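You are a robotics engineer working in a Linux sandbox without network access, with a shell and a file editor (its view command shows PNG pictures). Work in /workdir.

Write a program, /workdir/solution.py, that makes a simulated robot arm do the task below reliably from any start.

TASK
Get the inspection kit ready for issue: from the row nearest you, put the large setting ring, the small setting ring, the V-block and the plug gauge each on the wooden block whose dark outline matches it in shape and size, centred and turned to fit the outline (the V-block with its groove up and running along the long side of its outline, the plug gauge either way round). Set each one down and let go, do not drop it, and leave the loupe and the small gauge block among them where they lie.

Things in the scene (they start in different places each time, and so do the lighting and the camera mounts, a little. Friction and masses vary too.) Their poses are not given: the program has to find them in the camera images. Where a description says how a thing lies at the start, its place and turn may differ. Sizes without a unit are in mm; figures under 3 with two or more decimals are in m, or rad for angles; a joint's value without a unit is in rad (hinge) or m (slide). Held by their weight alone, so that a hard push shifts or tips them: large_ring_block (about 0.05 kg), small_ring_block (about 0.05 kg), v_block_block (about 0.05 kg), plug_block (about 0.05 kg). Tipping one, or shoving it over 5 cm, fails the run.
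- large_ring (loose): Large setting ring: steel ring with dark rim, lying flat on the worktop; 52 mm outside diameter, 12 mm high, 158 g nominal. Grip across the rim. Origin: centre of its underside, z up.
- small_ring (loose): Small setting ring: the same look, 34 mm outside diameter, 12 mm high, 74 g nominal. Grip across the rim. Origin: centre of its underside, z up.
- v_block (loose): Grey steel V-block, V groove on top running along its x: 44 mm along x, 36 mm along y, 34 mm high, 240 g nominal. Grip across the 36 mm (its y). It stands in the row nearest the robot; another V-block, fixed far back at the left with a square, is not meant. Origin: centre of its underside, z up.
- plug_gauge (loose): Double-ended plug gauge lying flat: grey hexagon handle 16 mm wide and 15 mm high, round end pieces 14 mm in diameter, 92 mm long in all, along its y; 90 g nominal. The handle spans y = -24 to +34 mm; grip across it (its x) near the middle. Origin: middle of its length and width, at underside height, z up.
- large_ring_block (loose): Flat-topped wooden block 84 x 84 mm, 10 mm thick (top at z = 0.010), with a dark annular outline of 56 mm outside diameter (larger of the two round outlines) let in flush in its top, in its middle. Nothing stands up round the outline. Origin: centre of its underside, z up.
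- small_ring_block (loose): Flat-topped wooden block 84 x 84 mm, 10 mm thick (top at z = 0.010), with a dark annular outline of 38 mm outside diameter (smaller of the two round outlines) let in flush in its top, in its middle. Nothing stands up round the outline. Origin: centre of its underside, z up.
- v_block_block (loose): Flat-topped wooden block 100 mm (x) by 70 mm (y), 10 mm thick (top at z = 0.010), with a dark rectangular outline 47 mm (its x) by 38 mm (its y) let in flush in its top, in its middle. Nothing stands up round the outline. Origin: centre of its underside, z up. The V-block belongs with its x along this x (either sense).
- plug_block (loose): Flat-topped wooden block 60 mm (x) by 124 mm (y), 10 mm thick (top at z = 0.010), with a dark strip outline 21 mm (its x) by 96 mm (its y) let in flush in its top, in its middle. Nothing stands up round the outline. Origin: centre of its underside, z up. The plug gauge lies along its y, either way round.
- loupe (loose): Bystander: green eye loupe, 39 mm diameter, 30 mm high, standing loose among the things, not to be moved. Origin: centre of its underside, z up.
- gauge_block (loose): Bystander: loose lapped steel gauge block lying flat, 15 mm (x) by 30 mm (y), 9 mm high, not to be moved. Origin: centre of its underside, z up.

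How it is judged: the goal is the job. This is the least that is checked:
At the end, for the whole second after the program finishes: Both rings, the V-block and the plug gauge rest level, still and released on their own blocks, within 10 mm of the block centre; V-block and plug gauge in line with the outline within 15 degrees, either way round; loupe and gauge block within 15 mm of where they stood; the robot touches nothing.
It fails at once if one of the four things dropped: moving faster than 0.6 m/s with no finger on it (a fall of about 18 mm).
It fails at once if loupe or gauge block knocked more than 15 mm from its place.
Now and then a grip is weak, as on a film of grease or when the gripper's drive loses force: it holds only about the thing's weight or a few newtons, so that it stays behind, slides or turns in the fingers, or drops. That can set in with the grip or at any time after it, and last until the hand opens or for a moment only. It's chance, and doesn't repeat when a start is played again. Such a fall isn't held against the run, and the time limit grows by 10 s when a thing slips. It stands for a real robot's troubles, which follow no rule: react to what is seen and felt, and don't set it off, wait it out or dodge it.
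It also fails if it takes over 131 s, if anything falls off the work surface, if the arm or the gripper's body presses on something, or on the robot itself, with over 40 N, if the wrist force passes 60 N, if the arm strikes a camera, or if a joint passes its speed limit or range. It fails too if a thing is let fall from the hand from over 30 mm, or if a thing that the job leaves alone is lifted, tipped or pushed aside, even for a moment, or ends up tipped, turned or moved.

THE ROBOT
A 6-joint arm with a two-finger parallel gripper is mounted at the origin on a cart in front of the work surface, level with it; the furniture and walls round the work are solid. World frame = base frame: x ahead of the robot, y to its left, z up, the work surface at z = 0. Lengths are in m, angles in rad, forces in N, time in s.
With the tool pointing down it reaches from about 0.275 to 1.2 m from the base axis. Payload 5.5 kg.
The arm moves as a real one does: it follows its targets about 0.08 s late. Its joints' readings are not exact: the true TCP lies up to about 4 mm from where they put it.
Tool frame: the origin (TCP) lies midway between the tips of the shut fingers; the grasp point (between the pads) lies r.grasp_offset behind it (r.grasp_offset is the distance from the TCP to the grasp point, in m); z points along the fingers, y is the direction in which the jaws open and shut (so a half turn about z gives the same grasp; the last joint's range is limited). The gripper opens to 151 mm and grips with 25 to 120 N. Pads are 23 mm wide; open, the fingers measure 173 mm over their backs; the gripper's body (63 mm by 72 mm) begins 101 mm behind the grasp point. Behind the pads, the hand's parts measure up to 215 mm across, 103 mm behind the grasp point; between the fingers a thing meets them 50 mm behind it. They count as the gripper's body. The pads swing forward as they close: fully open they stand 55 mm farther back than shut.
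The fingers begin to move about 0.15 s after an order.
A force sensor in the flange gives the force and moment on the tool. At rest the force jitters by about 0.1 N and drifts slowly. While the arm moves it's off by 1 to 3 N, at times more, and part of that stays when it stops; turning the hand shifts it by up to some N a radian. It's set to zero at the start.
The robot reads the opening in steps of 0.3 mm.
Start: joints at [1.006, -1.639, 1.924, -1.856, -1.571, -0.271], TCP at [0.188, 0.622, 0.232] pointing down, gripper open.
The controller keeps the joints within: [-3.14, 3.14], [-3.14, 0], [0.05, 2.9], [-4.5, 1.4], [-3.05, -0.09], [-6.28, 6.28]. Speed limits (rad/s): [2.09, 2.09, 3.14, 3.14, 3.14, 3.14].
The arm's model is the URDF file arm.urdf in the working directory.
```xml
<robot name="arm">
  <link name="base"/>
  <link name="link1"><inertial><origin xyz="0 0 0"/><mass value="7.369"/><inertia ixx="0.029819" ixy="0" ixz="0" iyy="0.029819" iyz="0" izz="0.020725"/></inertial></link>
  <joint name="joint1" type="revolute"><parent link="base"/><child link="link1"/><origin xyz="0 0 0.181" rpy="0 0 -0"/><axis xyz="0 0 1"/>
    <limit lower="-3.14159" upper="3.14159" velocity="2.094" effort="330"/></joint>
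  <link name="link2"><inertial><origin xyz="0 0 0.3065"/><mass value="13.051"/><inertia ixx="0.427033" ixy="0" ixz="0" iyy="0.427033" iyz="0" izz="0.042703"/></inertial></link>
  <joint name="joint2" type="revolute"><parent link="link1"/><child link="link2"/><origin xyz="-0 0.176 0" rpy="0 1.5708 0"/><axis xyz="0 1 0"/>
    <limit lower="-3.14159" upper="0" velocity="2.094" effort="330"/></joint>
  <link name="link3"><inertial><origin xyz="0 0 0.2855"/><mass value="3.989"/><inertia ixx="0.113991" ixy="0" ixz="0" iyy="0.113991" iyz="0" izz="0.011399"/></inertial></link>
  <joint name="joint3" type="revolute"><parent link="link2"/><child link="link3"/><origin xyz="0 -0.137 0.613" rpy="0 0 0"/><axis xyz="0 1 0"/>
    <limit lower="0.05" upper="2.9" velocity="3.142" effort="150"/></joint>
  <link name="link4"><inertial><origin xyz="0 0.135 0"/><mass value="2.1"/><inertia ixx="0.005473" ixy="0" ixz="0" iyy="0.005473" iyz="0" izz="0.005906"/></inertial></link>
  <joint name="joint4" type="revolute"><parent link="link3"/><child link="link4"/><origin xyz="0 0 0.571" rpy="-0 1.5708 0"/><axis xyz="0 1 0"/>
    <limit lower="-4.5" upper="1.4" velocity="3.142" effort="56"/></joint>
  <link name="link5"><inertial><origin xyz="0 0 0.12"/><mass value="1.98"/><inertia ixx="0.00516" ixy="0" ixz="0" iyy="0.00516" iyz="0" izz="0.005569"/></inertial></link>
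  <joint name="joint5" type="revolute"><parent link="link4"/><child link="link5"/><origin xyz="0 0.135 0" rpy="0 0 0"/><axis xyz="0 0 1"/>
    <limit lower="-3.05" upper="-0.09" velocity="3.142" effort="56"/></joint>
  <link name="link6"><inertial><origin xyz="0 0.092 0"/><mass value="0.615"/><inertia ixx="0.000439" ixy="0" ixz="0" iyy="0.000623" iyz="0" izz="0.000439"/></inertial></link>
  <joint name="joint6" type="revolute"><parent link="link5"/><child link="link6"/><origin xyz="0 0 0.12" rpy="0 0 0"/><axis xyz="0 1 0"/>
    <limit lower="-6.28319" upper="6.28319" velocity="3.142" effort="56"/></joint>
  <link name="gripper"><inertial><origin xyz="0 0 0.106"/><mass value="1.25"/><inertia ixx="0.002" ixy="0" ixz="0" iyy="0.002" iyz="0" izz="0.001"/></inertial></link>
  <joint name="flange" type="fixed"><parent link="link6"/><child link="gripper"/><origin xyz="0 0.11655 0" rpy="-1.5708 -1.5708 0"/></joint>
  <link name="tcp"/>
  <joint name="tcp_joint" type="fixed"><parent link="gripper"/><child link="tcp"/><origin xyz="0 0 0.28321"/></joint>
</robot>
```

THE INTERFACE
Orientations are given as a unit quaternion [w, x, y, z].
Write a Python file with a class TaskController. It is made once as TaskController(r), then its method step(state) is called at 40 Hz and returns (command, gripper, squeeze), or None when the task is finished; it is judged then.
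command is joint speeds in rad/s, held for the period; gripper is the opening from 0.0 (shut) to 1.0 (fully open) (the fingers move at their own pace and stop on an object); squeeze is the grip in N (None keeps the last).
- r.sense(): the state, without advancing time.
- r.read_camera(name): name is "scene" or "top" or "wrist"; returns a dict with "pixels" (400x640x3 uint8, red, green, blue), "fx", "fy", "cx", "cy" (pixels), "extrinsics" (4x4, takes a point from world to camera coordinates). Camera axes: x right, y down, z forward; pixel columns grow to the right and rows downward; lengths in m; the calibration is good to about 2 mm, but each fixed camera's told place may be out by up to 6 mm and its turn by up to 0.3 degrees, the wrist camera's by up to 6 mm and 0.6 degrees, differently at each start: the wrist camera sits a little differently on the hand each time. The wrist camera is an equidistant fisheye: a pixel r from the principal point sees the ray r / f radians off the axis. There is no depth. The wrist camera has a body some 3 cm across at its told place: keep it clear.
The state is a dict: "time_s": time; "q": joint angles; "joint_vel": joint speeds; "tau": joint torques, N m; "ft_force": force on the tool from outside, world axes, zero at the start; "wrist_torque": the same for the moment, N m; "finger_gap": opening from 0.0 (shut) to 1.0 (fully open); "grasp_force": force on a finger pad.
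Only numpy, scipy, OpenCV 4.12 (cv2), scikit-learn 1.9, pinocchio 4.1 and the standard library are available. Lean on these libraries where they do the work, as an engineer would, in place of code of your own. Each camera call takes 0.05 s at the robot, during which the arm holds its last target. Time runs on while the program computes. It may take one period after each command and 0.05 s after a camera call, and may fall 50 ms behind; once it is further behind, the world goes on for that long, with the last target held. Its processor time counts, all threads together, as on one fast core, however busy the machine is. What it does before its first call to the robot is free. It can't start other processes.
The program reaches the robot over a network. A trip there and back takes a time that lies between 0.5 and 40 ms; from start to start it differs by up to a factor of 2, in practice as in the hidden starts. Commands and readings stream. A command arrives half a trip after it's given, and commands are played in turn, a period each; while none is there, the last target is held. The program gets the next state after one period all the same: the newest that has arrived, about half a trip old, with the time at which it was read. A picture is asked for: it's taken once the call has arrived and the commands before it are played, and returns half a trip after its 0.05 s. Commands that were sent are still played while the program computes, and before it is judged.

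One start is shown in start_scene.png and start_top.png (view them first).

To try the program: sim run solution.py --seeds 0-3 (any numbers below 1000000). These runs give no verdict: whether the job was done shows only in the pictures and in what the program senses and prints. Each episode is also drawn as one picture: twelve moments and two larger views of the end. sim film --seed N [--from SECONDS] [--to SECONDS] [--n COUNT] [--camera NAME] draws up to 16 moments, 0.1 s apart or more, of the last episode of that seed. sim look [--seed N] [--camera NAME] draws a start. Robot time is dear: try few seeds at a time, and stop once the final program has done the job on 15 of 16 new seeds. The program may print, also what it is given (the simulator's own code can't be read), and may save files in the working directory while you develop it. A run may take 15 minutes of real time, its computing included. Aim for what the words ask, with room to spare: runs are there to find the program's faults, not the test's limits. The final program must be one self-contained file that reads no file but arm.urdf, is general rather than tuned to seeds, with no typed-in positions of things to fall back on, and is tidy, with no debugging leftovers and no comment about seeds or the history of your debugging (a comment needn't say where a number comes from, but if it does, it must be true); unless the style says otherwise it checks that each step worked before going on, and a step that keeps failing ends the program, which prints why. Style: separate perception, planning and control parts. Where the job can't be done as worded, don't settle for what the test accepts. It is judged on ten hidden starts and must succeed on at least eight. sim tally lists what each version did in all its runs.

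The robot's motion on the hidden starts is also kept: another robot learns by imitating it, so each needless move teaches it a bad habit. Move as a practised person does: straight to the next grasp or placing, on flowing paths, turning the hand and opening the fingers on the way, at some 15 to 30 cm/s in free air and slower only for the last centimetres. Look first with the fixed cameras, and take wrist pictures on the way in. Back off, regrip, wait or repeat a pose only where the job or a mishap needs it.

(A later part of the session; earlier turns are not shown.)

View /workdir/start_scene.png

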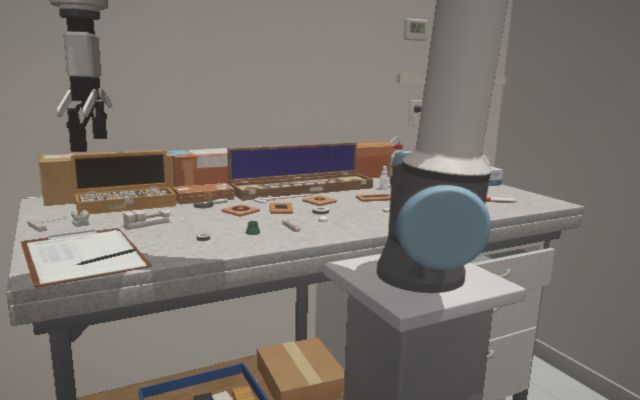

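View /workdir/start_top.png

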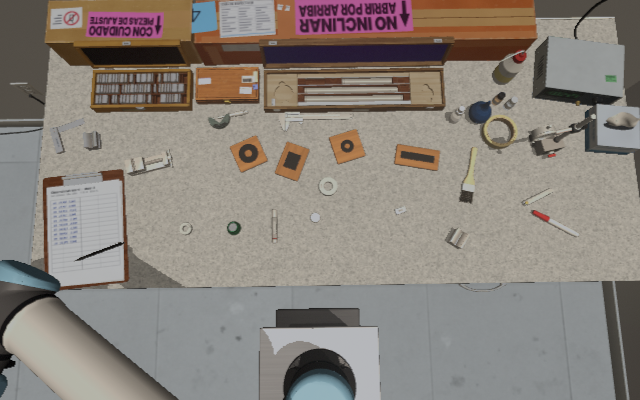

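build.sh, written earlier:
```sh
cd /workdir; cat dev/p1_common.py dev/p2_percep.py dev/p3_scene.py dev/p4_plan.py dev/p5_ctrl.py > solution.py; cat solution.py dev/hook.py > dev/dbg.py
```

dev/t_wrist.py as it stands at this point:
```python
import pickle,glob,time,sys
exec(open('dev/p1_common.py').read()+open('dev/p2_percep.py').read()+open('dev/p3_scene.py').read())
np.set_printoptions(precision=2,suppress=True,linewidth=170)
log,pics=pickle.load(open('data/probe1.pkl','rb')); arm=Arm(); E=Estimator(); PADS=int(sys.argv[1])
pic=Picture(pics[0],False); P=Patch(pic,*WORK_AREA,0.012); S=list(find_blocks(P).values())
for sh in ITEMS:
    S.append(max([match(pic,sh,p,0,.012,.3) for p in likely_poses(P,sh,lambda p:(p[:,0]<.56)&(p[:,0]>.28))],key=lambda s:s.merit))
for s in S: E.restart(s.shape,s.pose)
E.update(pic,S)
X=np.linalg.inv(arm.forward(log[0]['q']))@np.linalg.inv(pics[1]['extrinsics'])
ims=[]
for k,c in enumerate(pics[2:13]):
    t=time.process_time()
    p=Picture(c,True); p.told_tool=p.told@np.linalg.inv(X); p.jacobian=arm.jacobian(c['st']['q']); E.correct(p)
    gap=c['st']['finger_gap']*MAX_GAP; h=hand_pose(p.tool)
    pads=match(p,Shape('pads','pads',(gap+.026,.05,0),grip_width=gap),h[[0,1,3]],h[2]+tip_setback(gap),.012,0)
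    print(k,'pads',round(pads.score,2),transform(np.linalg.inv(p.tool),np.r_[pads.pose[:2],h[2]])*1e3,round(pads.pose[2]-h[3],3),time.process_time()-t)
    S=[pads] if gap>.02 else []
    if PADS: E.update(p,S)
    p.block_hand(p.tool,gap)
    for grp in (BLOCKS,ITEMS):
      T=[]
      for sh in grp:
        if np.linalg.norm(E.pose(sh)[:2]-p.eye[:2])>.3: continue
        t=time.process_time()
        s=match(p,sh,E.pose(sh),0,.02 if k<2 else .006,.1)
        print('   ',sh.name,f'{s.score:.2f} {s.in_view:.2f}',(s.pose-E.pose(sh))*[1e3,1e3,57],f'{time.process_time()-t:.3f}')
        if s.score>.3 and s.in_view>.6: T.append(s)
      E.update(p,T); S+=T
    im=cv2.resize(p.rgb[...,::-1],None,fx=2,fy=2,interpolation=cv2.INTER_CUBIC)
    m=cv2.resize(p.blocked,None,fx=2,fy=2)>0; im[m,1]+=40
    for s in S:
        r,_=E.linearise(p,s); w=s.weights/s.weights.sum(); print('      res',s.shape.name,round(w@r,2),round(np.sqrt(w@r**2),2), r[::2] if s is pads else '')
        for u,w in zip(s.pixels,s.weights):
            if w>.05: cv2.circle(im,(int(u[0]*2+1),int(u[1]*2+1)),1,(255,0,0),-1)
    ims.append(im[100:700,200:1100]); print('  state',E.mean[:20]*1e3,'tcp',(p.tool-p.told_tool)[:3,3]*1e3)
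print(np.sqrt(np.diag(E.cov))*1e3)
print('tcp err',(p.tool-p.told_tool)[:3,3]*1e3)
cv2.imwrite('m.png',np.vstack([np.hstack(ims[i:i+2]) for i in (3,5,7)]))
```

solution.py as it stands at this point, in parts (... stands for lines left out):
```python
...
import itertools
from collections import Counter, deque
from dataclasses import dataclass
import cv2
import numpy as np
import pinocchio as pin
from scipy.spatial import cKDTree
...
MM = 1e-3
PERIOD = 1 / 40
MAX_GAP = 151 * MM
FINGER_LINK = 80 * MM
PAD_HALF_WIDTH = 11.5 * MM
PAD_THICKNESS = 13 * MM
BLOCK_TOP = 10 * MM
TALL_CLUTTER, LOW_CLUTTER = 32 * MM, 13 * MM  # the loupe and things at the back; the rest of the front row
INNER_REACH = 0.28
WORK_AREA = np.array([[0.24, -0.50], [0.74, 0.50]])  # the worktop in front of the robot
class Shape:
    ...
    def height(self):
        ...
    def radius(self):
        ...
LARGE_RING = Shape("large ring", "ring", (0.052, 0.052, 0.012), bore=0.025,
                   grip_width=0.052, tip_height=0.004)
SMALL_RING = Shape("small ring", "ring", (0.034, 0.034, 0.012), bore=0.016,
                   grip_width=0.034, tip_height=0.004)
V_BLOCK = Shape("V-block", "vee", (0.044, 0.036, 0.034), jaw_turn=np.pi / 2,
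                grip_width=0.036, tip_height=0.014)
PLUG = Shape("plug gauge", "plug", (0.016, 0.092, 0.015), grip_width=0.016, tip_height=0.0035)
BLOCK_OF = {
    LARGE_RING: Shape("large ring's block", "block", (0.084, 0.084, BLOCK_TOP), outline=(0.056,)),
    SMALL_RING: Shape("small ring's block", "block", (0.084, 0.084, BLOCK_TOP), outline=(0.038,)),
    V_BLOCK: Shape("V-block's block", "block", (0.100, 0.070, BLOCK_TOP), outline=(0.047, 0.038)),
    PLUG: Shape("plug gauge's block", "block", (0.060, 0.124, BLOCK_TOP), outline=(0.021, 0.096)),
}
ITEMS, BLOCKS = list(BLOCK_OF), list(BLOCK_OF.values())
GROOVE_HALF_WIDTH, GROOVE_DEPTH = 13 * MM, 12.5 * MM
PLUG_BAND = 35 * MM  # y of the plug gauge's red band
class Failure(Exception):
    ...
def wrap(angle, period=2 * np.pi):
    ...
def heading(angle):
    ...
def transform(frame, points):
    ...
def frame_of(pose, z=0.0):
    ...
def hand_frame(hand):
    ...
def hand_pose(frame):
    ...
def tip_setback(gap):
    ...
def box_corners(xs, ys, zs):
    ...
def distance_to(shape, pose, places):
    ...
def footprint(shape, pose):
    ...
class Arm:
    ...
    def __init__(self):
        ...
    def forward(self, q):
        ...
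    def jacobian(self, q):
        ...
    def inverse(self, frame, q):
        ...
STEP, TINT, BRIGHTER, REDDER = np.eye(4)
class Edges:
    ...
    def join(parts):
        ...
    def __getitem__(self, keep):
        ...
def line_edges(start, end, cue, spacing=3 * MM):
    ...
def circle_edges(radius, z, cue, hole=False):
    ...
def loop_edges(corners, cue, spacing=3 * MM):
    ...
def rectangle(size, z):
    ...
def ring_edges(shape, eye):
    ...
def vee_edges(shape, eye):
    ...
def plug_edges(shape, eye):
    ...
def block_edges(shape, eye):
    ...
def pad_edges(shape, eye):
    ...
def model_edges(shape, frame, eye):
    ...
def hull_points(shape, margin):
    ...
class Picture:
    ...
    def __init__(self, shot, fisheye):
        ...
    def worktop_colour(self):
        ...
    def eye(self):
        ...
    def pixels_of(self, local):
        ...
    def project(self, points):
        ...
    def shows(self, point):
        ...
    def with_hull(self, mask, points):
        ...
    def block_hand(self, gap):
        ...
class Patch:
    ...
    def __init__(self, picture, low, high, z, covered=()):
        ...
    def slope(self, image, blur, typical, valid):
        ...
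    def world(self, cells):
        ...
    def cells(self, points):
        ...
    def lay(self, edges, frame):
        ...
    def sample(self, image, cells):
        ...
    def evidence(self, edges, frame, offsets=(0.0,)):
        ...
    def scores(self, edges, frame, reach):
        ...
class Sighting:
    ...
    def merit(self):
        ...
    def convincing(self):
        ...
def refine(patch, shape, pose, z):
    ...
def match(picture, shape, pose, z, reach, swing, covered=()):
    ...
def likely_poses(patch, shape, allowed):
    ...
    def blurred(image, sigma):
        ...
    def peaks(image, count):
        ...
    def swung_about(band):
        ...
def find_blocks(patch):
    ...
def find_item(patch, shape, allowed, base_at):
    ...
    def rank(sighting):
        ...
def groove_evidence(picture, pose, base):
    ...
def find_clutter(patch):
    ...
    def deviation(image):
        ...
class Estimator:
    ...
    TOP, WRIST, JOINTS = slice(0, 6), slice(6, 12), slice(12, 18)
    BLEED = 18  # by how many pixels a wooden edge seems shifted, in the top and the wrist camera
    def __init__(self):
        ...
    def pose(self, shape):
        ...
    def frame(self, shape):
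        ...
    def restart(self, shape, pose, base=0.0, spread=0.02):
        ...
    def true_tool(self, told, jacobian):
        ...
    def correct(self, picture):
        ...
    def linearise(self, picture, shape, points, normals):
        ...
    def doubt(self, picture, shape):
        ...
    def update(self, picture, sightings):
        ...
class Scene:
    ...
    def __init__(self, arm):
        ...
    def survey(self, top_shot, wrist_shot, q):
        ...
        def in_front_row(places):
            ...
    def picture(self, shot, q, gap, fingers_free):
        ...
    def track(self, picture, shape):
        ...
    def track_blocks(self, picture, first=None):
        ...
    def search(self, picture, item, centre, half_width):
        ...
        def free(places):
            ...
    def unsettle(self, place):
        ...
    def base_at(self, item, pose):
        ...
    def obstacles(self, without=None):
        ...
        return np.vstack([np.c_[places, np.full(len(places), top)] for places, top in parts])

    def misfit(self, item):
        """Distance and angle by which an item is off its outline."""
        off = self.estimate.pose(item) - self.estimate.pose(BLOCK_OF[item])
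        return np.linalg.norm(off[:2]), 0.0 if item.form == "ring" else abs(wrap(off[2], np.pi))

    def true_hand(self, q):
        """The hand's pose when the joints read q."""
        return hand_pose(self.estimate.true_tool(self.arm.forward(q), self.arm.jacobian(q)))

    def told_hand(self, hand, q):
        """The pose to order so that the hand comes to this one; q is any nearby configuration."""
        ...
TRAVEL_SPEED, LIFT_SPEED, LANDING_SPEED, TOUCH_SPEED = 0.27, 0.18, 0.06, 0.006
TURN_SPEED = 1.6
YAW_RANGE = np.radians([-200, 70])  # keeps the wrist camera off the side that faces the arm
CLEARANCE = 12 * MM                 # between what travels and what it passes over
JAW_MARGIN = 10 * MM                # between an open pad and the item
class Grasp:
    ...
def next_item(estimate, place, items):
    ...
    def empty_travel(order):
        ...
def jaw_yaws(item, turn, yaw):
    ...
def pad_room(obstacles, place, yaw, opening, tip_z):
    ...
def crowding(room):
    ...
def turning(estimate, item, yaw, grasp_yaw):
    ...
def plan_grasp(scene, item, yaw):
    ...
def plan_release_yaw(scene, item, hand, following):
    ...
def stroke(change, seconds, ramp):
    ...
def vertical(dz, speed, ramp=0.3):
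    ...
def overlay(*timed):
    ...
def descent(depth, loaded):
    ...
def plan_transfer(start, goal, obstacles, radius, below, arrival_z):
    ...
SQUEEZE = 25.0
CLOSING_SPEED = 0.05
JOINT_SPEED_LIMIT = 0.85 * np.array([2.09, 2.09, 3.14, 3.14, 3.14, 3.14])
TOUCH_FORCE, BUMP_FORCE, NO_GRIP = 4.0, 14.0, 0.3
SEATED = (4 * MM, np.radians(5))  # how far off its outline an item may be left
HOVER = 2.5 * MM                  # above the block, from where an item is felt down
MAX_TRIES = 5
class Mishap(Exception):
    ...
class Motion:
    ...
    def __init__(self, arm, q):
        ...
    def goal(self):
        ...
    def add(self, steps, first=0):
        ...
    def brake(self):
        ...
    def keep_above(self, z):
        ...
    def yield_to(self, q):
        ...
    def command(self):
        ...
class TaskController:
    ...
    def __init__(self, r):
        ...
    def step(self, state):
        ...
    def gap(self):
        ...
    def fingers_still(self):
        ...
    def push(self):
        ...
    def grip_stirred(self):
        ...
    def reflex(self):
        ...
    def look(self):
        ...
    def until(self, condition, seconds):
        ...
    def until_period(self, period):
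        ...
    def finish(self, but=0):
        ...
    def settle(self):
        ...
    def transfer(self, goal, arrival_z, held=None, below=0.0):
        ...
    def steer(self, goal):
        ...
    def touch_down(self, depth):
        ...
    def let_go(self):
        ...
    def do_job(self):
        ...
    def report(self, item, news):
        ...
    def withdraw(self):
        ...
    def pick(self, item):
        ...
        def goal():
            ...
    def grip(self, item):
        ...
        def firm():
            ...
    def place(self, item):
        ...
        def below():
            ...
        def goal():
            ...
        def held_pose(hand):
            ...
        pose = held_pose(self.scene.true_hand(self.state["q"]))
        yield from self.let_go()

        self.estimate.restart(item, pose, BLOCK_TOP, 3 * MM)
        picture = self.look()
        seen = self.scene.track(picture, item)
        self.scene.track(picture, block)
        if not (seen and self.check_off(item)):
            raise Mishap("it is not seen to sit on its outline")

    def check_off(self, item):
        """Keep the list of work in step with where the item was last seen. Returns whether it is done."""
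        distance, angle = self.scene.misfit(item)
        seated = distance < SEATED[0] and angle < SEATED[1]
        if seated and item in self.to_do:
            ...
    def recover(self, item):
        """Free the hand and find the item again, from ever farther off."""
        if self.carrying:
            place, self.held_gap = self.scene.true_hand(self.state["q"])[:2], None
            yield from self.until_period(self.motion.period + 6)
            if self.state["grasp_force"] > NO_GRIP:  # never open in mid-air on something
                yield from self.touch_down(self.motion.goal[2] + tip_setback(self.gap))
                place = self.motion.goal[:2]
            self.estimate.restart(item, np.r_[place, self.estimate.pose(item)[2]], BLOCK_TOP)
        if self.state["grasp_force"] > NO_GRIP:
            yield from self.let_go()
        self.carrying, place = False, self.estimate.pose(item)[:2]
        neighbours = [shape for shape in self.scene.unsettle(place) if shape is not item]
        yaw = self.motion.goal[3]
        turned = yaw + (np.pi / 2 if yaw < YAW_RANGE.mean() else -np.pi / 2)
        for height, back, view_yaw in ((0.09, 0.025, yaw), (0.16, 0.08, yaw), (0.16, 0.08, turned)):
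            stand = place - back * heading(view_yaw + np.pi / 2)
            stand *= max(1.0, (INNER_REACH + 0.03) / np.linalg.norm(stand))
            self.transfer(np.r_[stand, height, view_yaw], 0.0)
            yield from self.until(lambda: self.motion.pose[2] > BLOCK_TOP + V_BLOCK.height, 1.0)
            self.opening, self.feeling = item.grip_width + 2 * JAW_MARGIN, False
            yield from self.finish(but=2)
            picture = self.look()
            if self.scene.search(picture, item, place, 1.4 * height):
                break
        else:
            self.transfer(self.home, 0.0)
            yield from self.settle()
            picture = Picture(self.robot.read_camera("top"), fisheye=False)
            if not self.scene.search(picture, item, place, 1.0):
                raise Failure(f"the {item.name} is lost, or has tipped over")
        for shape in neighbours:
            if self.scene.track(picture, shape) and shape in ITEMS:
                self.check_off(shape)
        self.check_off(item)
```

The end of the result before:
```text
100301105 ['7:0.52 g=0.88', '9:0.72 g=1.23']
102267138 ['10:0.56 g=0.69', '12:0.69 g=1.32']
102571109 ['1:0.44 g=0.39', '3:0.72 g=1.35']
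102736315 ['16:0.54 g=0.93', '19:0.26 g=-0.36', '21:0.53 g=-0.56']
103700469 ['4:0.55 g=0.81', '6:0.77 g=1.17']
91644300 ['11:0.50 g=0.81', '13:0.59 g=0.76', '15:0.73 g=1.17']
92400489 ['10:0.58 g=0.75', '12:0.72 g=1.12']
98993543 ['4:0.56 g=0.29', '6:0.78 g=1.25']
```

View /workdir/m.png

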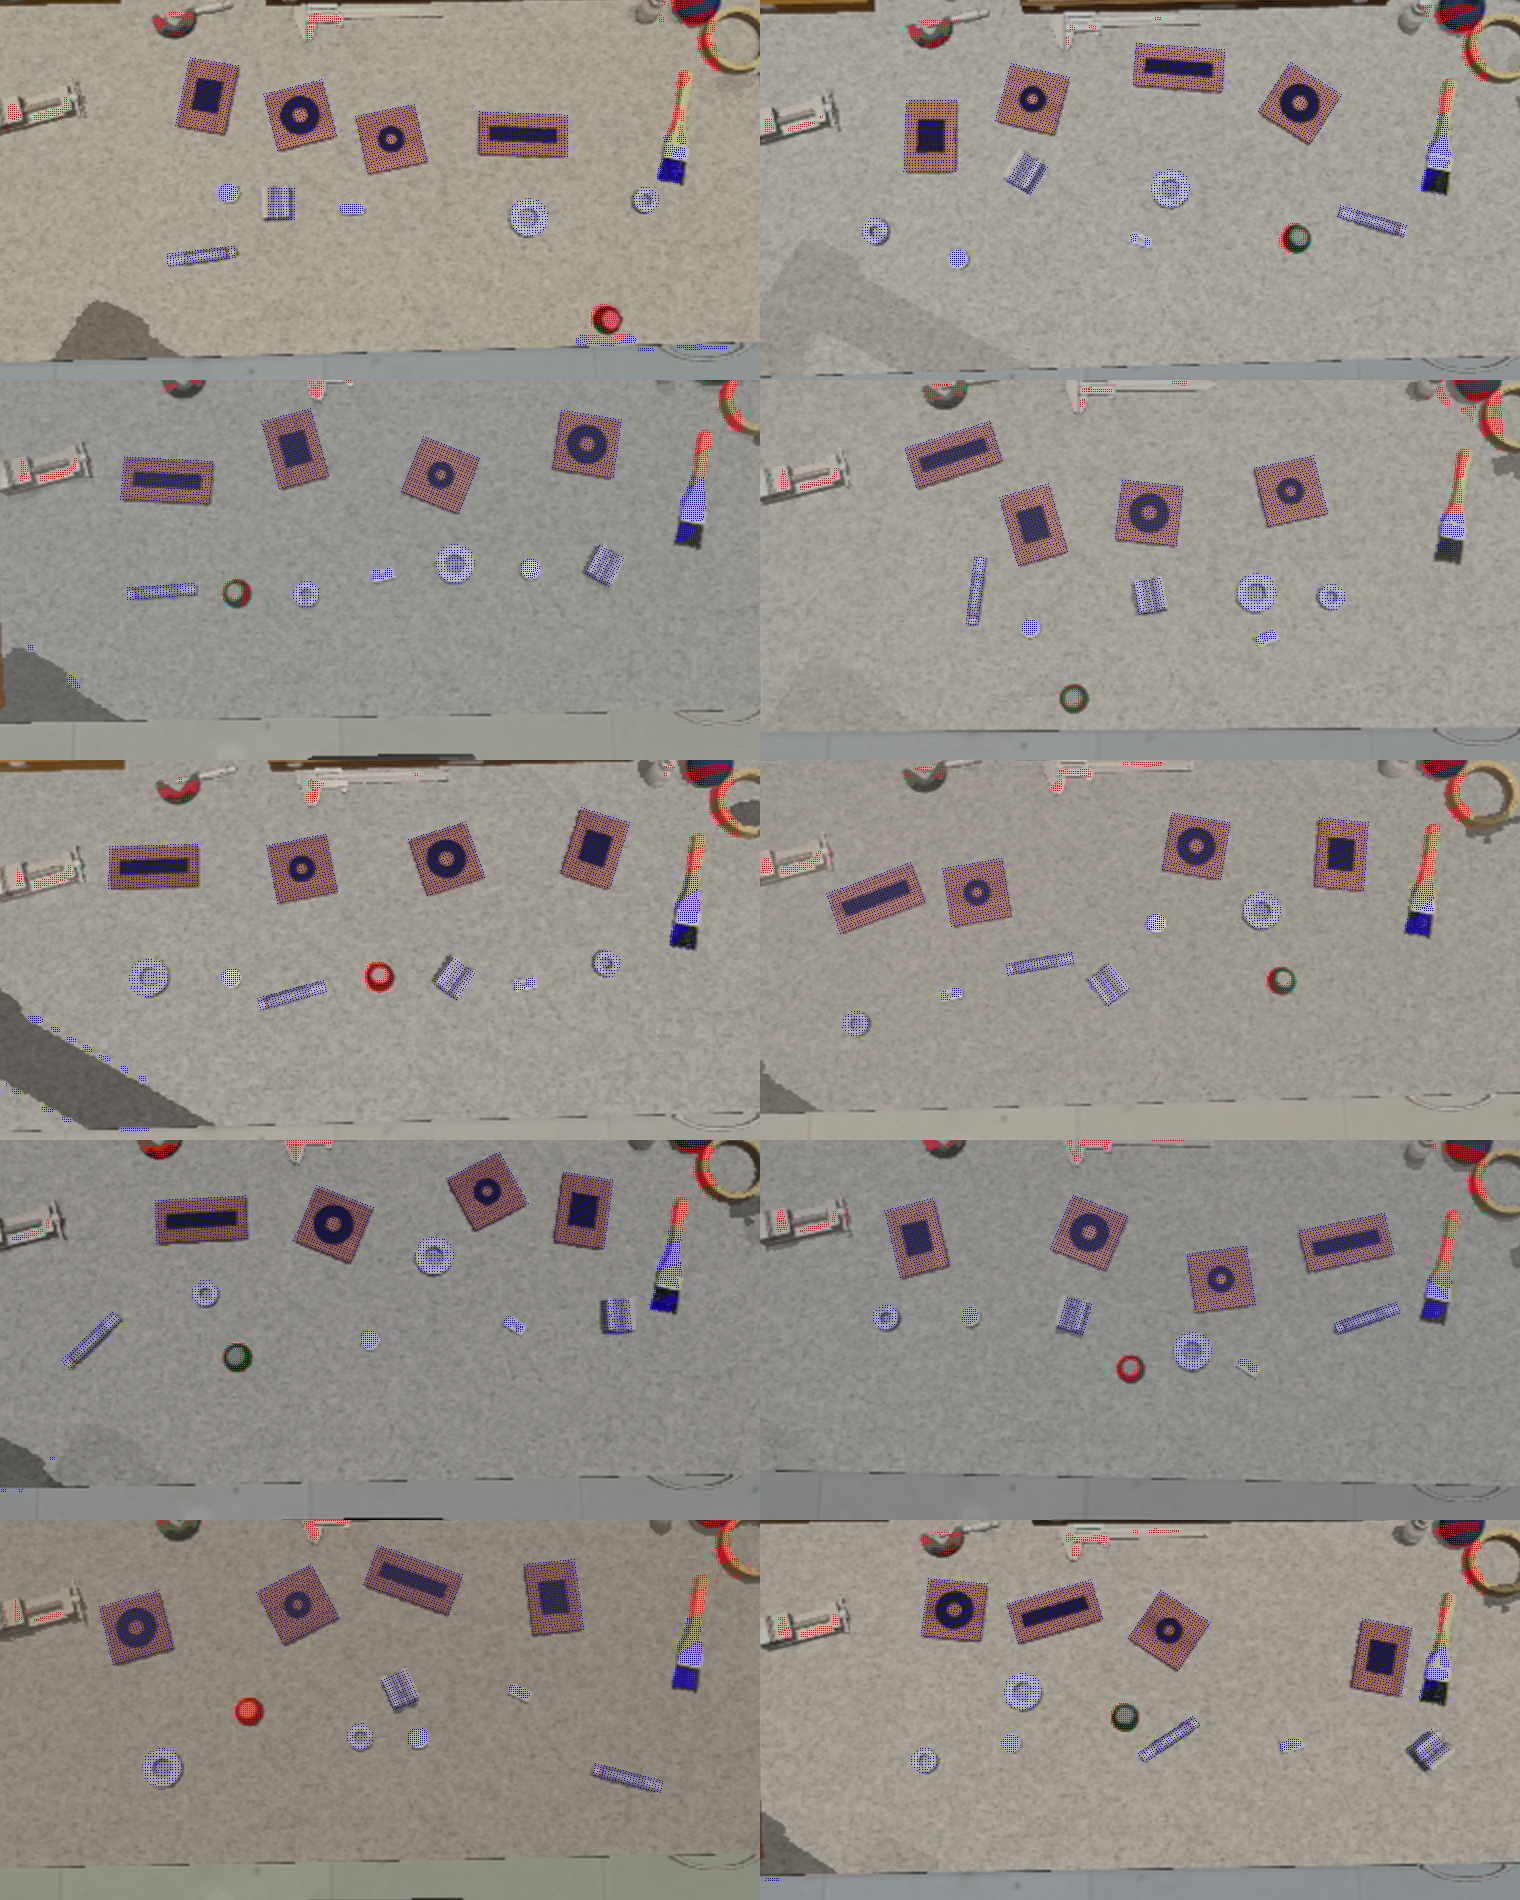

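```bash
cd /workdir; python3 - <<'E'
s=open('dev/p3_scene.py').read()
s=s.replace('''    def true_hand''','''    def right_way_up(self, picture, item):
        return item is not V_BLOCK or groove_evidence(picture, self.estimate.pose(item), self.estimate.base[item]) > 0

    def true_hand''')
open('dev/p3_scene.py','w').write(s)
s=open('dev/p5_ctrl.py').read()
s=s.replace('''        if not (seen and self.check_off(item)):
''','''        if seen and not self.scene.right_way_up(picture, item):
            yield from self.withdraw()
            raise Failure(f"the {item.name} has tipped over, and this program cannot right it")
        if not (seen and self.check_off(item)):
''')
s=s.replace('''                self.check_off(shape)
        self.check_off(item)
''','''                self.check_off(shape)
        if self.scene.right_way_up(picture, item):
            self.check_off(item)
''')
open('dev/p5_ctrl.py','w').write(s)
E
sh dev/build.sh; cat dev/p5_ctrl.py; awk 'length>120{print FILENAME": "FNR}' solution.py; python3 -m pyflakes solution.py
```

```text
# ======================================================================================
# Control
# ======================================================================================

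SQUEEZE = 25.0
CLOSING_SPEED = 0.05
JOINT_SPEED_LIMIT = 0.85 * np.array([2.09, 2.09, 3.14, 3.14, 3.14, 3.14])
TOUCH_FORCE, BUMP_FORCE, NO_GRIP = 4.0, 14.0, 0.3
SEATED = (4 * MM, np.radians(5))  # how far off its outline an item may be left
HOVER = 2.5 * MM                  # above the block, from where an item is felt down
MAX_TRIES = 5


class Mishap(Exception):
    """A step did not work; the item has to be found and taken again."""


class Motion:
    """The hand's ordered pose and the steps still to come, turned into joint speeds."""

    def __init__(self, arm, q):
        self.arm, self.q = arm, np.array(q)
        self.pose = hand_pose(arm.forward(self.q))
        self.steps, self.last_step, self.period = np.zeros((0, 4)), np.zeros(4), 0

    @property
    def goal(self):
        return self.pose + self.steps.sum(axis=0)

    def add(self, steps, first=0):
        self.steps = overlay((0, self.steps), (max(first, 0), steps))

    def brake(self):
        self.steps = np.outer(np.hanning(15)[8:], self.last_step)

    def keep_above(self, z):
        """Let the rest of the path go no lower than z."""
        heights = np.maximum(self.pose[2] + np.cumsum(self.steps[:, 2]), min(z, self.pose[2]))
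        self.steps[:, 2] = np.diff(heights, prepend=self.pose[2])
        self.steps = self.steps[:np.flatnonzero(self.steps.any(axis=1)).max(initial=-1) + 1]

    def yield_to(self, q):
        """Drop the rest of the path and go back to where the joints read q."""
        back = hand_pose(self.arm.forward(q)) - self.pose
        self.steps = np.r_[back[:3], wrap(back[3])][None]

    def command(self):
        self.last_step, self.steps = self.steps[:1].sum(axis=0), self.steps[1:]
        self.pose = self.pose + self.last_step
        speeds = (self.arm.inverse(hand_frame(self.pose), self.q) - self.q) / PERIOD
        speeds /= max(1.0, np.abs(speeds / JOINT_SPEED_LIMIT).max())
        self.q = self.q + speeds * PERIOD
        self.period += 1
        return speeds


class TaskController:
    """The job is a generator that is resumed once a period; reflexes interrupt it with a Mishap."""

    def __init__(self, r):
        self.robot, self.arm = r, Arm()
        self.scene = Scene(self.arm)
        self.estimate = self.scene.estimate
        self.state = r.sense()
        self.motion = Motion(self.arm, self.state["q"])
        self.home = self.motion.pose
        self.opening = MAX_GAP
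        self.history = deque([self.state], maxlen=14)
        self.carrying = False  # True from the grip until the fingers are opened
        self.held_gap = None   # the opening at the grip, while slips are watched for
        self.feeling = False   # True while contact is expected
        self.to_do = list(ITEMS)
        self.job = self.do_job()

    def step(self, state):
        self.state = state
        self.history.append(state)
        try:
            mishap = self.reflex()
            self.job.throw(mishap) if mishap else next(self.job)
            return self.motion.command(), self.opening / MAX_GAP, SQUEEZE
        except StopIteration:
            return None
        except (Failure, Mishap) as reason:
            print(f"Stopped: {reason}.")
            return None

    # ---- senses

    @property
    def gap(self):
        return self.state["finger_gap"] * MAX_GAP

    def fingers_still(self):
        return np.ptp([s["finger_gap"] for s in list(self.history)[-3:]]) * MAX_GAP < 0.4 * MM

    def push(self):
        """The latest change of the outside force; the sensor's slow errors drop out."""
        return self.state["ft_force"] - np.median([s["ft_force"] for s in self.history], axis=0)

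    def grip_stirred(self):
        """Whether the held item is felt to have moved in the fingers."""
        forces = [s["grasp_force"] for s in list(self.history)[-6:]]
        return self.gap < self.held_gap - 0.8 * MM or np.ptp(forces) > 2.5 or forces[-1] < 0.5 * SQUEEZE

    def reflex(self):
        if self.held_gap is not None and self.gap < self.held_gap - 4 * MM:
            self.held_gap = None
            self.motion.brake()
            return Mishap("it slipped out of the fingers")
        if not self.feeling and np.linalg.norm(self.push()) > BUMP_FORCE:
            self.feeling = True
            self.motion.yield_to(self.history[-min(3, len(self.history))]["q"])
            return Mishap("the hand bumped into something")
        return None

    def look(self):
        fingers_free = not self.carrying and self.fingers_still() and abs(self.gap - self.opening) < MM
        return self.scene.picture(self.robot.read_camera("wrist"), self.state["q"], self.gap, fingers_free)

    # ---- moves

    def until(self, condition, seconds):
        """Returns whether the condition came true in time."""
        for _ in range(round(seconds / PERIOD)):
            if condition():
                return True
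            yield
        return condition()

    def until_period(self, period):
        while self.motion.period < period:
            yield

    def finish(self, but=0):
        while len(self.motion.steps) > but:
            yield

    def settle(self):
        yield from self.finish()
        yield from self.until(lambda: np.abs(self.state["q"] - self.motion.q).max() < 0.002, 0.5)

    def transfer(self, goal, arrival_z, held=None, below=0.0):
        """Set off for a pose of the hand. Returns the period in which it will be over it."""
        radius = np.hypot(max(self.gap, self.opening) / 2 + PAD_THICKNESS, PAD_HALF_WIDTH)
        steps, over = plan_transfer(self.motion.goal, self.scene.told_hand(goal, self.motion.q),
                                    self.scene.obstacles(without=held), max(radius, held.radius if held else 0),
                                    below, arrival_z)
        first = max(0, len(self.motion.steps) - 2)
        self.motion.add(steps, first)
        return self.motion.period + first + over

    def steer(self, goal):
        """Bend the path to a slightly different goal. Returns False if it differs too much for that."""
        change = self.scene.told_hand(goal, self.motion.q) - self.motion.goal
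        small = np.linalg.norm(change[:2]) < 0.9 * JAW_MARGIN and abs(change[2]) < 3 * MM and abs(change[3]) < 0.15
        if small:
            self.motion.add(stroke(change, 0, 0.3))
        return small

    def touch_down(self, depth):
        """Creep down at the end of the path until the held item meets its support."""
        self.feeling = True
        self.motion.add(vertical(-depth, TOUCH_SPEED * (1 if depth < 10 * MM else 2), 0.1), len(self.motion.steps) - 6)
        while len(self.motion.steps):
            creeping = np.abs(self.motion.last_step[:3]).max() < 3 * TOUCH_SPEED * PERIOD
            if self.push()[2] > (TOUCH_FORCE if creeping else 2 * TOUCH_FORCE):
                self.motion.yield_to(self.state["q"])
                break
            yield

    def let_go(self):
        gap, self.held_gap, self.carrying = self.gap, None, False
        self.opening = gap + 1.6 * JAW_MARGIN
        if not (yield from self.until(lambda: self.gap > gap + JAW_MARGIN, 2.0)):
            raise Failure("the fingers do not open")

    # ---- the job

    def do_job(self):
        self.scene.survey(self.robot.read_camera("top"), self.robot.read_camera("wrist"), self.state["q"])
        tries, lost = Counter(), None
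        while self.to_do:
            item = lost or next_item(self.estimate, self.motion.goal[:2], self.to_do)
            tries[item] += 1
            if tries[item] > MAX_TRIES:
                raise Failure(f"the {item.name} is not in place after {MAX_TRIES} tries")
            try:
                if lost:
                    yield from self.recover(item)
                if item in self.to_do:
                    yield from self.pick(item)
                    yield from self.place(item)
                lost = None
            except Mishap as mishap:
                self.report(item, mishap)
                lost = item
        yield from self.withdraw()
        print("The kit is ready.")

    def report(self, item, news):
        print(f"{self.state['time_s']:.1f} s, {item.name}: {news}.")

    def withdraw(self):
        self.motion.add(vertical(max(0.0, 0.10 - self.motion.goal[2]), LIFT_SPEED, 0.4))
        yield from self.finish()

    def pick(self, item):
        grasp = plan_grasp(self.scene, item, self.motion.goal[3])

        def goal():
            x, y, turn = self.estimate.pose(item)
            yaw = grasp.yaw + (0 if item.form == "ring" else wrap(turn + item.jaw_turn - grasp.yaw, np.pi))
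            return np.array([x, y, grasp.tip_z - tip_setback(item.grip_width), yaw])

        arrival_z = self.estimate.base[item] + max(item.height + 25 * MM, 50 * MM)
        from_afar = self.motion.pose[2] > 0.2
        over = self.transfer(goal(), arrival_z)
        leaving_z = BLOCK_TOP + V_BLOCK.height
        yield from self.until(lambda: self.motion.pose[2] > leaving_z, 1.0)
        self.opening, self.feeling = grasp.opening, False
        if from_afar:  # the cameras' errors are not known yet
            yield from self.until_period(over - 24)
            yield from self.scene.track_blocks(self.look())
            self.motion.add(stroke(self.scene.told_hand(goal(), self.motion.q) - self.motion.goal, 0, 0.45))
        yield from self.until_period(over - 7)
        picture = self.look()
        if not self.scene.track(picture, item):
            self.motion.brake()
            raise Mishap("it is not where it was expected")
        if not self.steer(goal()):
            self.motion.brake()
            self.transfer(goal(), self.estimate.base[item] + item.height + CLEARANCE)
        yield from self.scene.track_blocks(picture)
        self.steer(goal())
        yield from self.finish(but=5)
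        yield from self.grip(item)

    def grip(self, item):
        """Close on the item; a grip that is felt to be weak is taken once more."""
        def firm():
            return self.state["grasp_force"] > 0.6 * SQUEEZE and self.fingers_still()

        for last_go in (False, True):
            while self.opening > item.grip_width - 10 * MM:
                self.opening -= CLOSING_SPEED * PERIOD * (1 if abs(self.opening - item.grip_width) < 5 * MM else 3)
                yield
            self.feeling = True  # the pads swing forward and press the item onto the worktop
            is_firm = yield from self.until(firm, 0.7)
            if not -5 * MM < self.gap - item.grip_width < 3 * MM:
                raise Mishap(f"the fingers closed to {self.gap / MM:.0f} mm")
            if is_firm or last_go:
                break
            self.report(item, "the grip is weak")
            yield from self.let_go()
        self.held_gap, self.carrying = self.gap, True

    def place(self, item):
        block, grasp_q, grasp_base = BLOCK_OF[item], self.state["q"], self.estimate.base[item]
        following = next_item(self.estimate, self.estimate.pose(block)[:2], [i for i in self.to_do if i is not item])
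        release_yaw = plan_release_yaw(self.scene, item, self.motion.goal, following)
        turn_in_hand = np.pi / 2 * np.round((self.estimate.pose(item)[2] - self.motion.goal[3]) / (np.pi / 2))
        offset = 0.0  # of the item in the hand, towards the camera

        def below():
            return self.scene.true_hand(grasp_q)[2] - grasp_base

        def goal():
            x, y, turn = self.estimate.pose(block)
            yaw = release_yaw + (0 if item.form == "ring" else wrap(turn + item.jaw_turn - release_yaw, np.pi))
            return np.r_[(x, y) - offset * heading(yaw + np.pi / 2), BLOCK_TOP + below() + HOVER, yaw]

        def held_pose(hand):
            return np.r_[hand[:2] + offset * heading(hand[3] + np.pi / 2), hand[3] + turn_in_hand]

        over = self.transfer(goal(), 0.0, item, below() + HOVER)
        yield from self.until_period(min(self.motion.period + 12, over - 11))
        self.feeling = False
        shifted = grasp_base not in (0.0, BLOCK_TOP)  # it was leaning, so it may hang askew
        while self.motion.period < over - 11:
            shifted |= self.grip_stirred()
            yield

        picture = self.look()
        hand = hand_pose(picture.tool)
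        seen = match(picture, item, held_pose(hand), hand[2] - below(), 10 * MM, 0)
        if not seen.convincing and self.state["grasp_force"] < NO_GRIP:
            self.motion.brake()
            raise Mishap("it is no longer in the hand")
        forward = (seen.pose[:2] - hand[:2]) @ heading(hand[3] + np.pi / 2)
        if seen.convincing and forward < 2 * MM:
            offset = forward
        else:  # to the slanted camera, sliding down looks like moving forward
            shifted = True
        self.estimate.restart(item, seen.pose, seen.base)
        yield from self.scene.track_blocks(picture, block)
        if not self.steer(goal()):
            self.motion.brake()
            self.transfer(goal(), 0.0, item, below() + HOVER)

        lowest = self.motion.goal[2] - 2 * HOVER
        while len(self.motion.steps) > 10 and not shifted:
            shifted = self.grip_stirred()
            yield
        if shifted:
            self.report(item, "it may have shifted in the fingers")
            self.motion.keep_above(self.motion.goal[2] + item.height - item.tip_height)
            yield from self.finish(but=10)
        yield from self.touch_down(self.motion.goal[2] - lowest)
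        pose = held_pose(self.scene.true_hand(self.state["q"]))
        yield from self.let_go()

        self.estimate.restart(item, pose, BLOCK_TOP, 3 * MM)
        picture = self.look()
        seen = self.scene.track(picture, item)
        self.scene.track(picture, block)
        if seen and not self.scene.right_way_up(picture, item):
            yield from self.withdraw()
            raise Failure(f"the {item.name} has tipped over, and this program cannot right it")
        if not (seen and self.check_off(item)):
            raise Mishap("it is not seen to sit on its outline")

    def check_off(self, item):
        """Keep the list of work in step with where the item was last seen. Returns whether it is done."""
        distance, angle = self.scene.misfit(item)
        seated = distance < SEATED[0] and angle < SEATED[1]
        if seated and item in self.to_do:
            self.to_do.remove(item)
            self.report(item, f"in place, seen {distance / MM:.1f} mm and {np.degrees(angle):.1f} degrees off")
        elif not seated and item not in self.to_do:
            self.to_do.append(item)
        return seated

    def recover(self, item):
        """Free the hand and find the item again, from ever farther off."""
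        if self.carrying:
            place, self.held_gap = self.scene.true_hand(self.state["q"])[:2], None
            yield from self.until_period(self.motion.period + 6)
            if self.state["grasp_force"] > NO_GRIP:  # never open in mid-air on something
                yield from self.touch_down(self.motion.goal[2] + tip_setback(self.gap))
                place = self.motion.goal[:2]
            self.estimate.restart(item, np.r_[place, self.estimate.pose(item)[2]], BLOCK_TOP)
        if self.state["grasp_force"] > NO_GRIP:
            yield from self.let_go()
        self.carrying, place = False, self.estimate.pose(item)[:2]
        neighbours = [shape for shape in self.scene.unsettle(place) if shape is not item]
        yaw = self.motion.goal[3]
        turned = yaw + (np.pi / 2 if yaw < YAW_RANGE.mean() else -np.pi / 2)
        for height, back, view_yaw in ((0.09, 0.025, yaw), (0.16, 0.08, yaw), (0.16, 0.08, turned)):
            stand = place - back * heading(view_yaw + np.pi / 2)
            stand *= max(1.0, (INNER_REACH + 0.03) / np.linalg.norm(stand))
            self.transfer(np.r_[stand, height, view_yaw], 0.0)
            yield from self.until(lambda: self.motion.pose[2] > BLOCK_TOP + V_BLOCK.height, 1.0)
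            self.opening, self.feeling = item.grip_width + 2 * JAW_MARGIN, False
            yield from self.finish(but=2)
            picture = self.look()
            if self.scene.search(picture, item, place, 1.4 * height):
                break
        else:
            self.transfer(self.home, 0.0)
            yield from self.settle()
            picture = Picture(self.robot.read_camera("top"), fisheye=False)
            if not self.scene.search(picture, item, place, 1.0):
                raise Failure(f"the {item.name} is lost, or has tipped over")
        for shape in neighbours:
            if self.scene.track(picture, shape) and shape in ITEMS:
                self.check_off(shape)
        if self.scene.right_way_up(picture, item):
            self.check_off(item)
solution.py: 718
```

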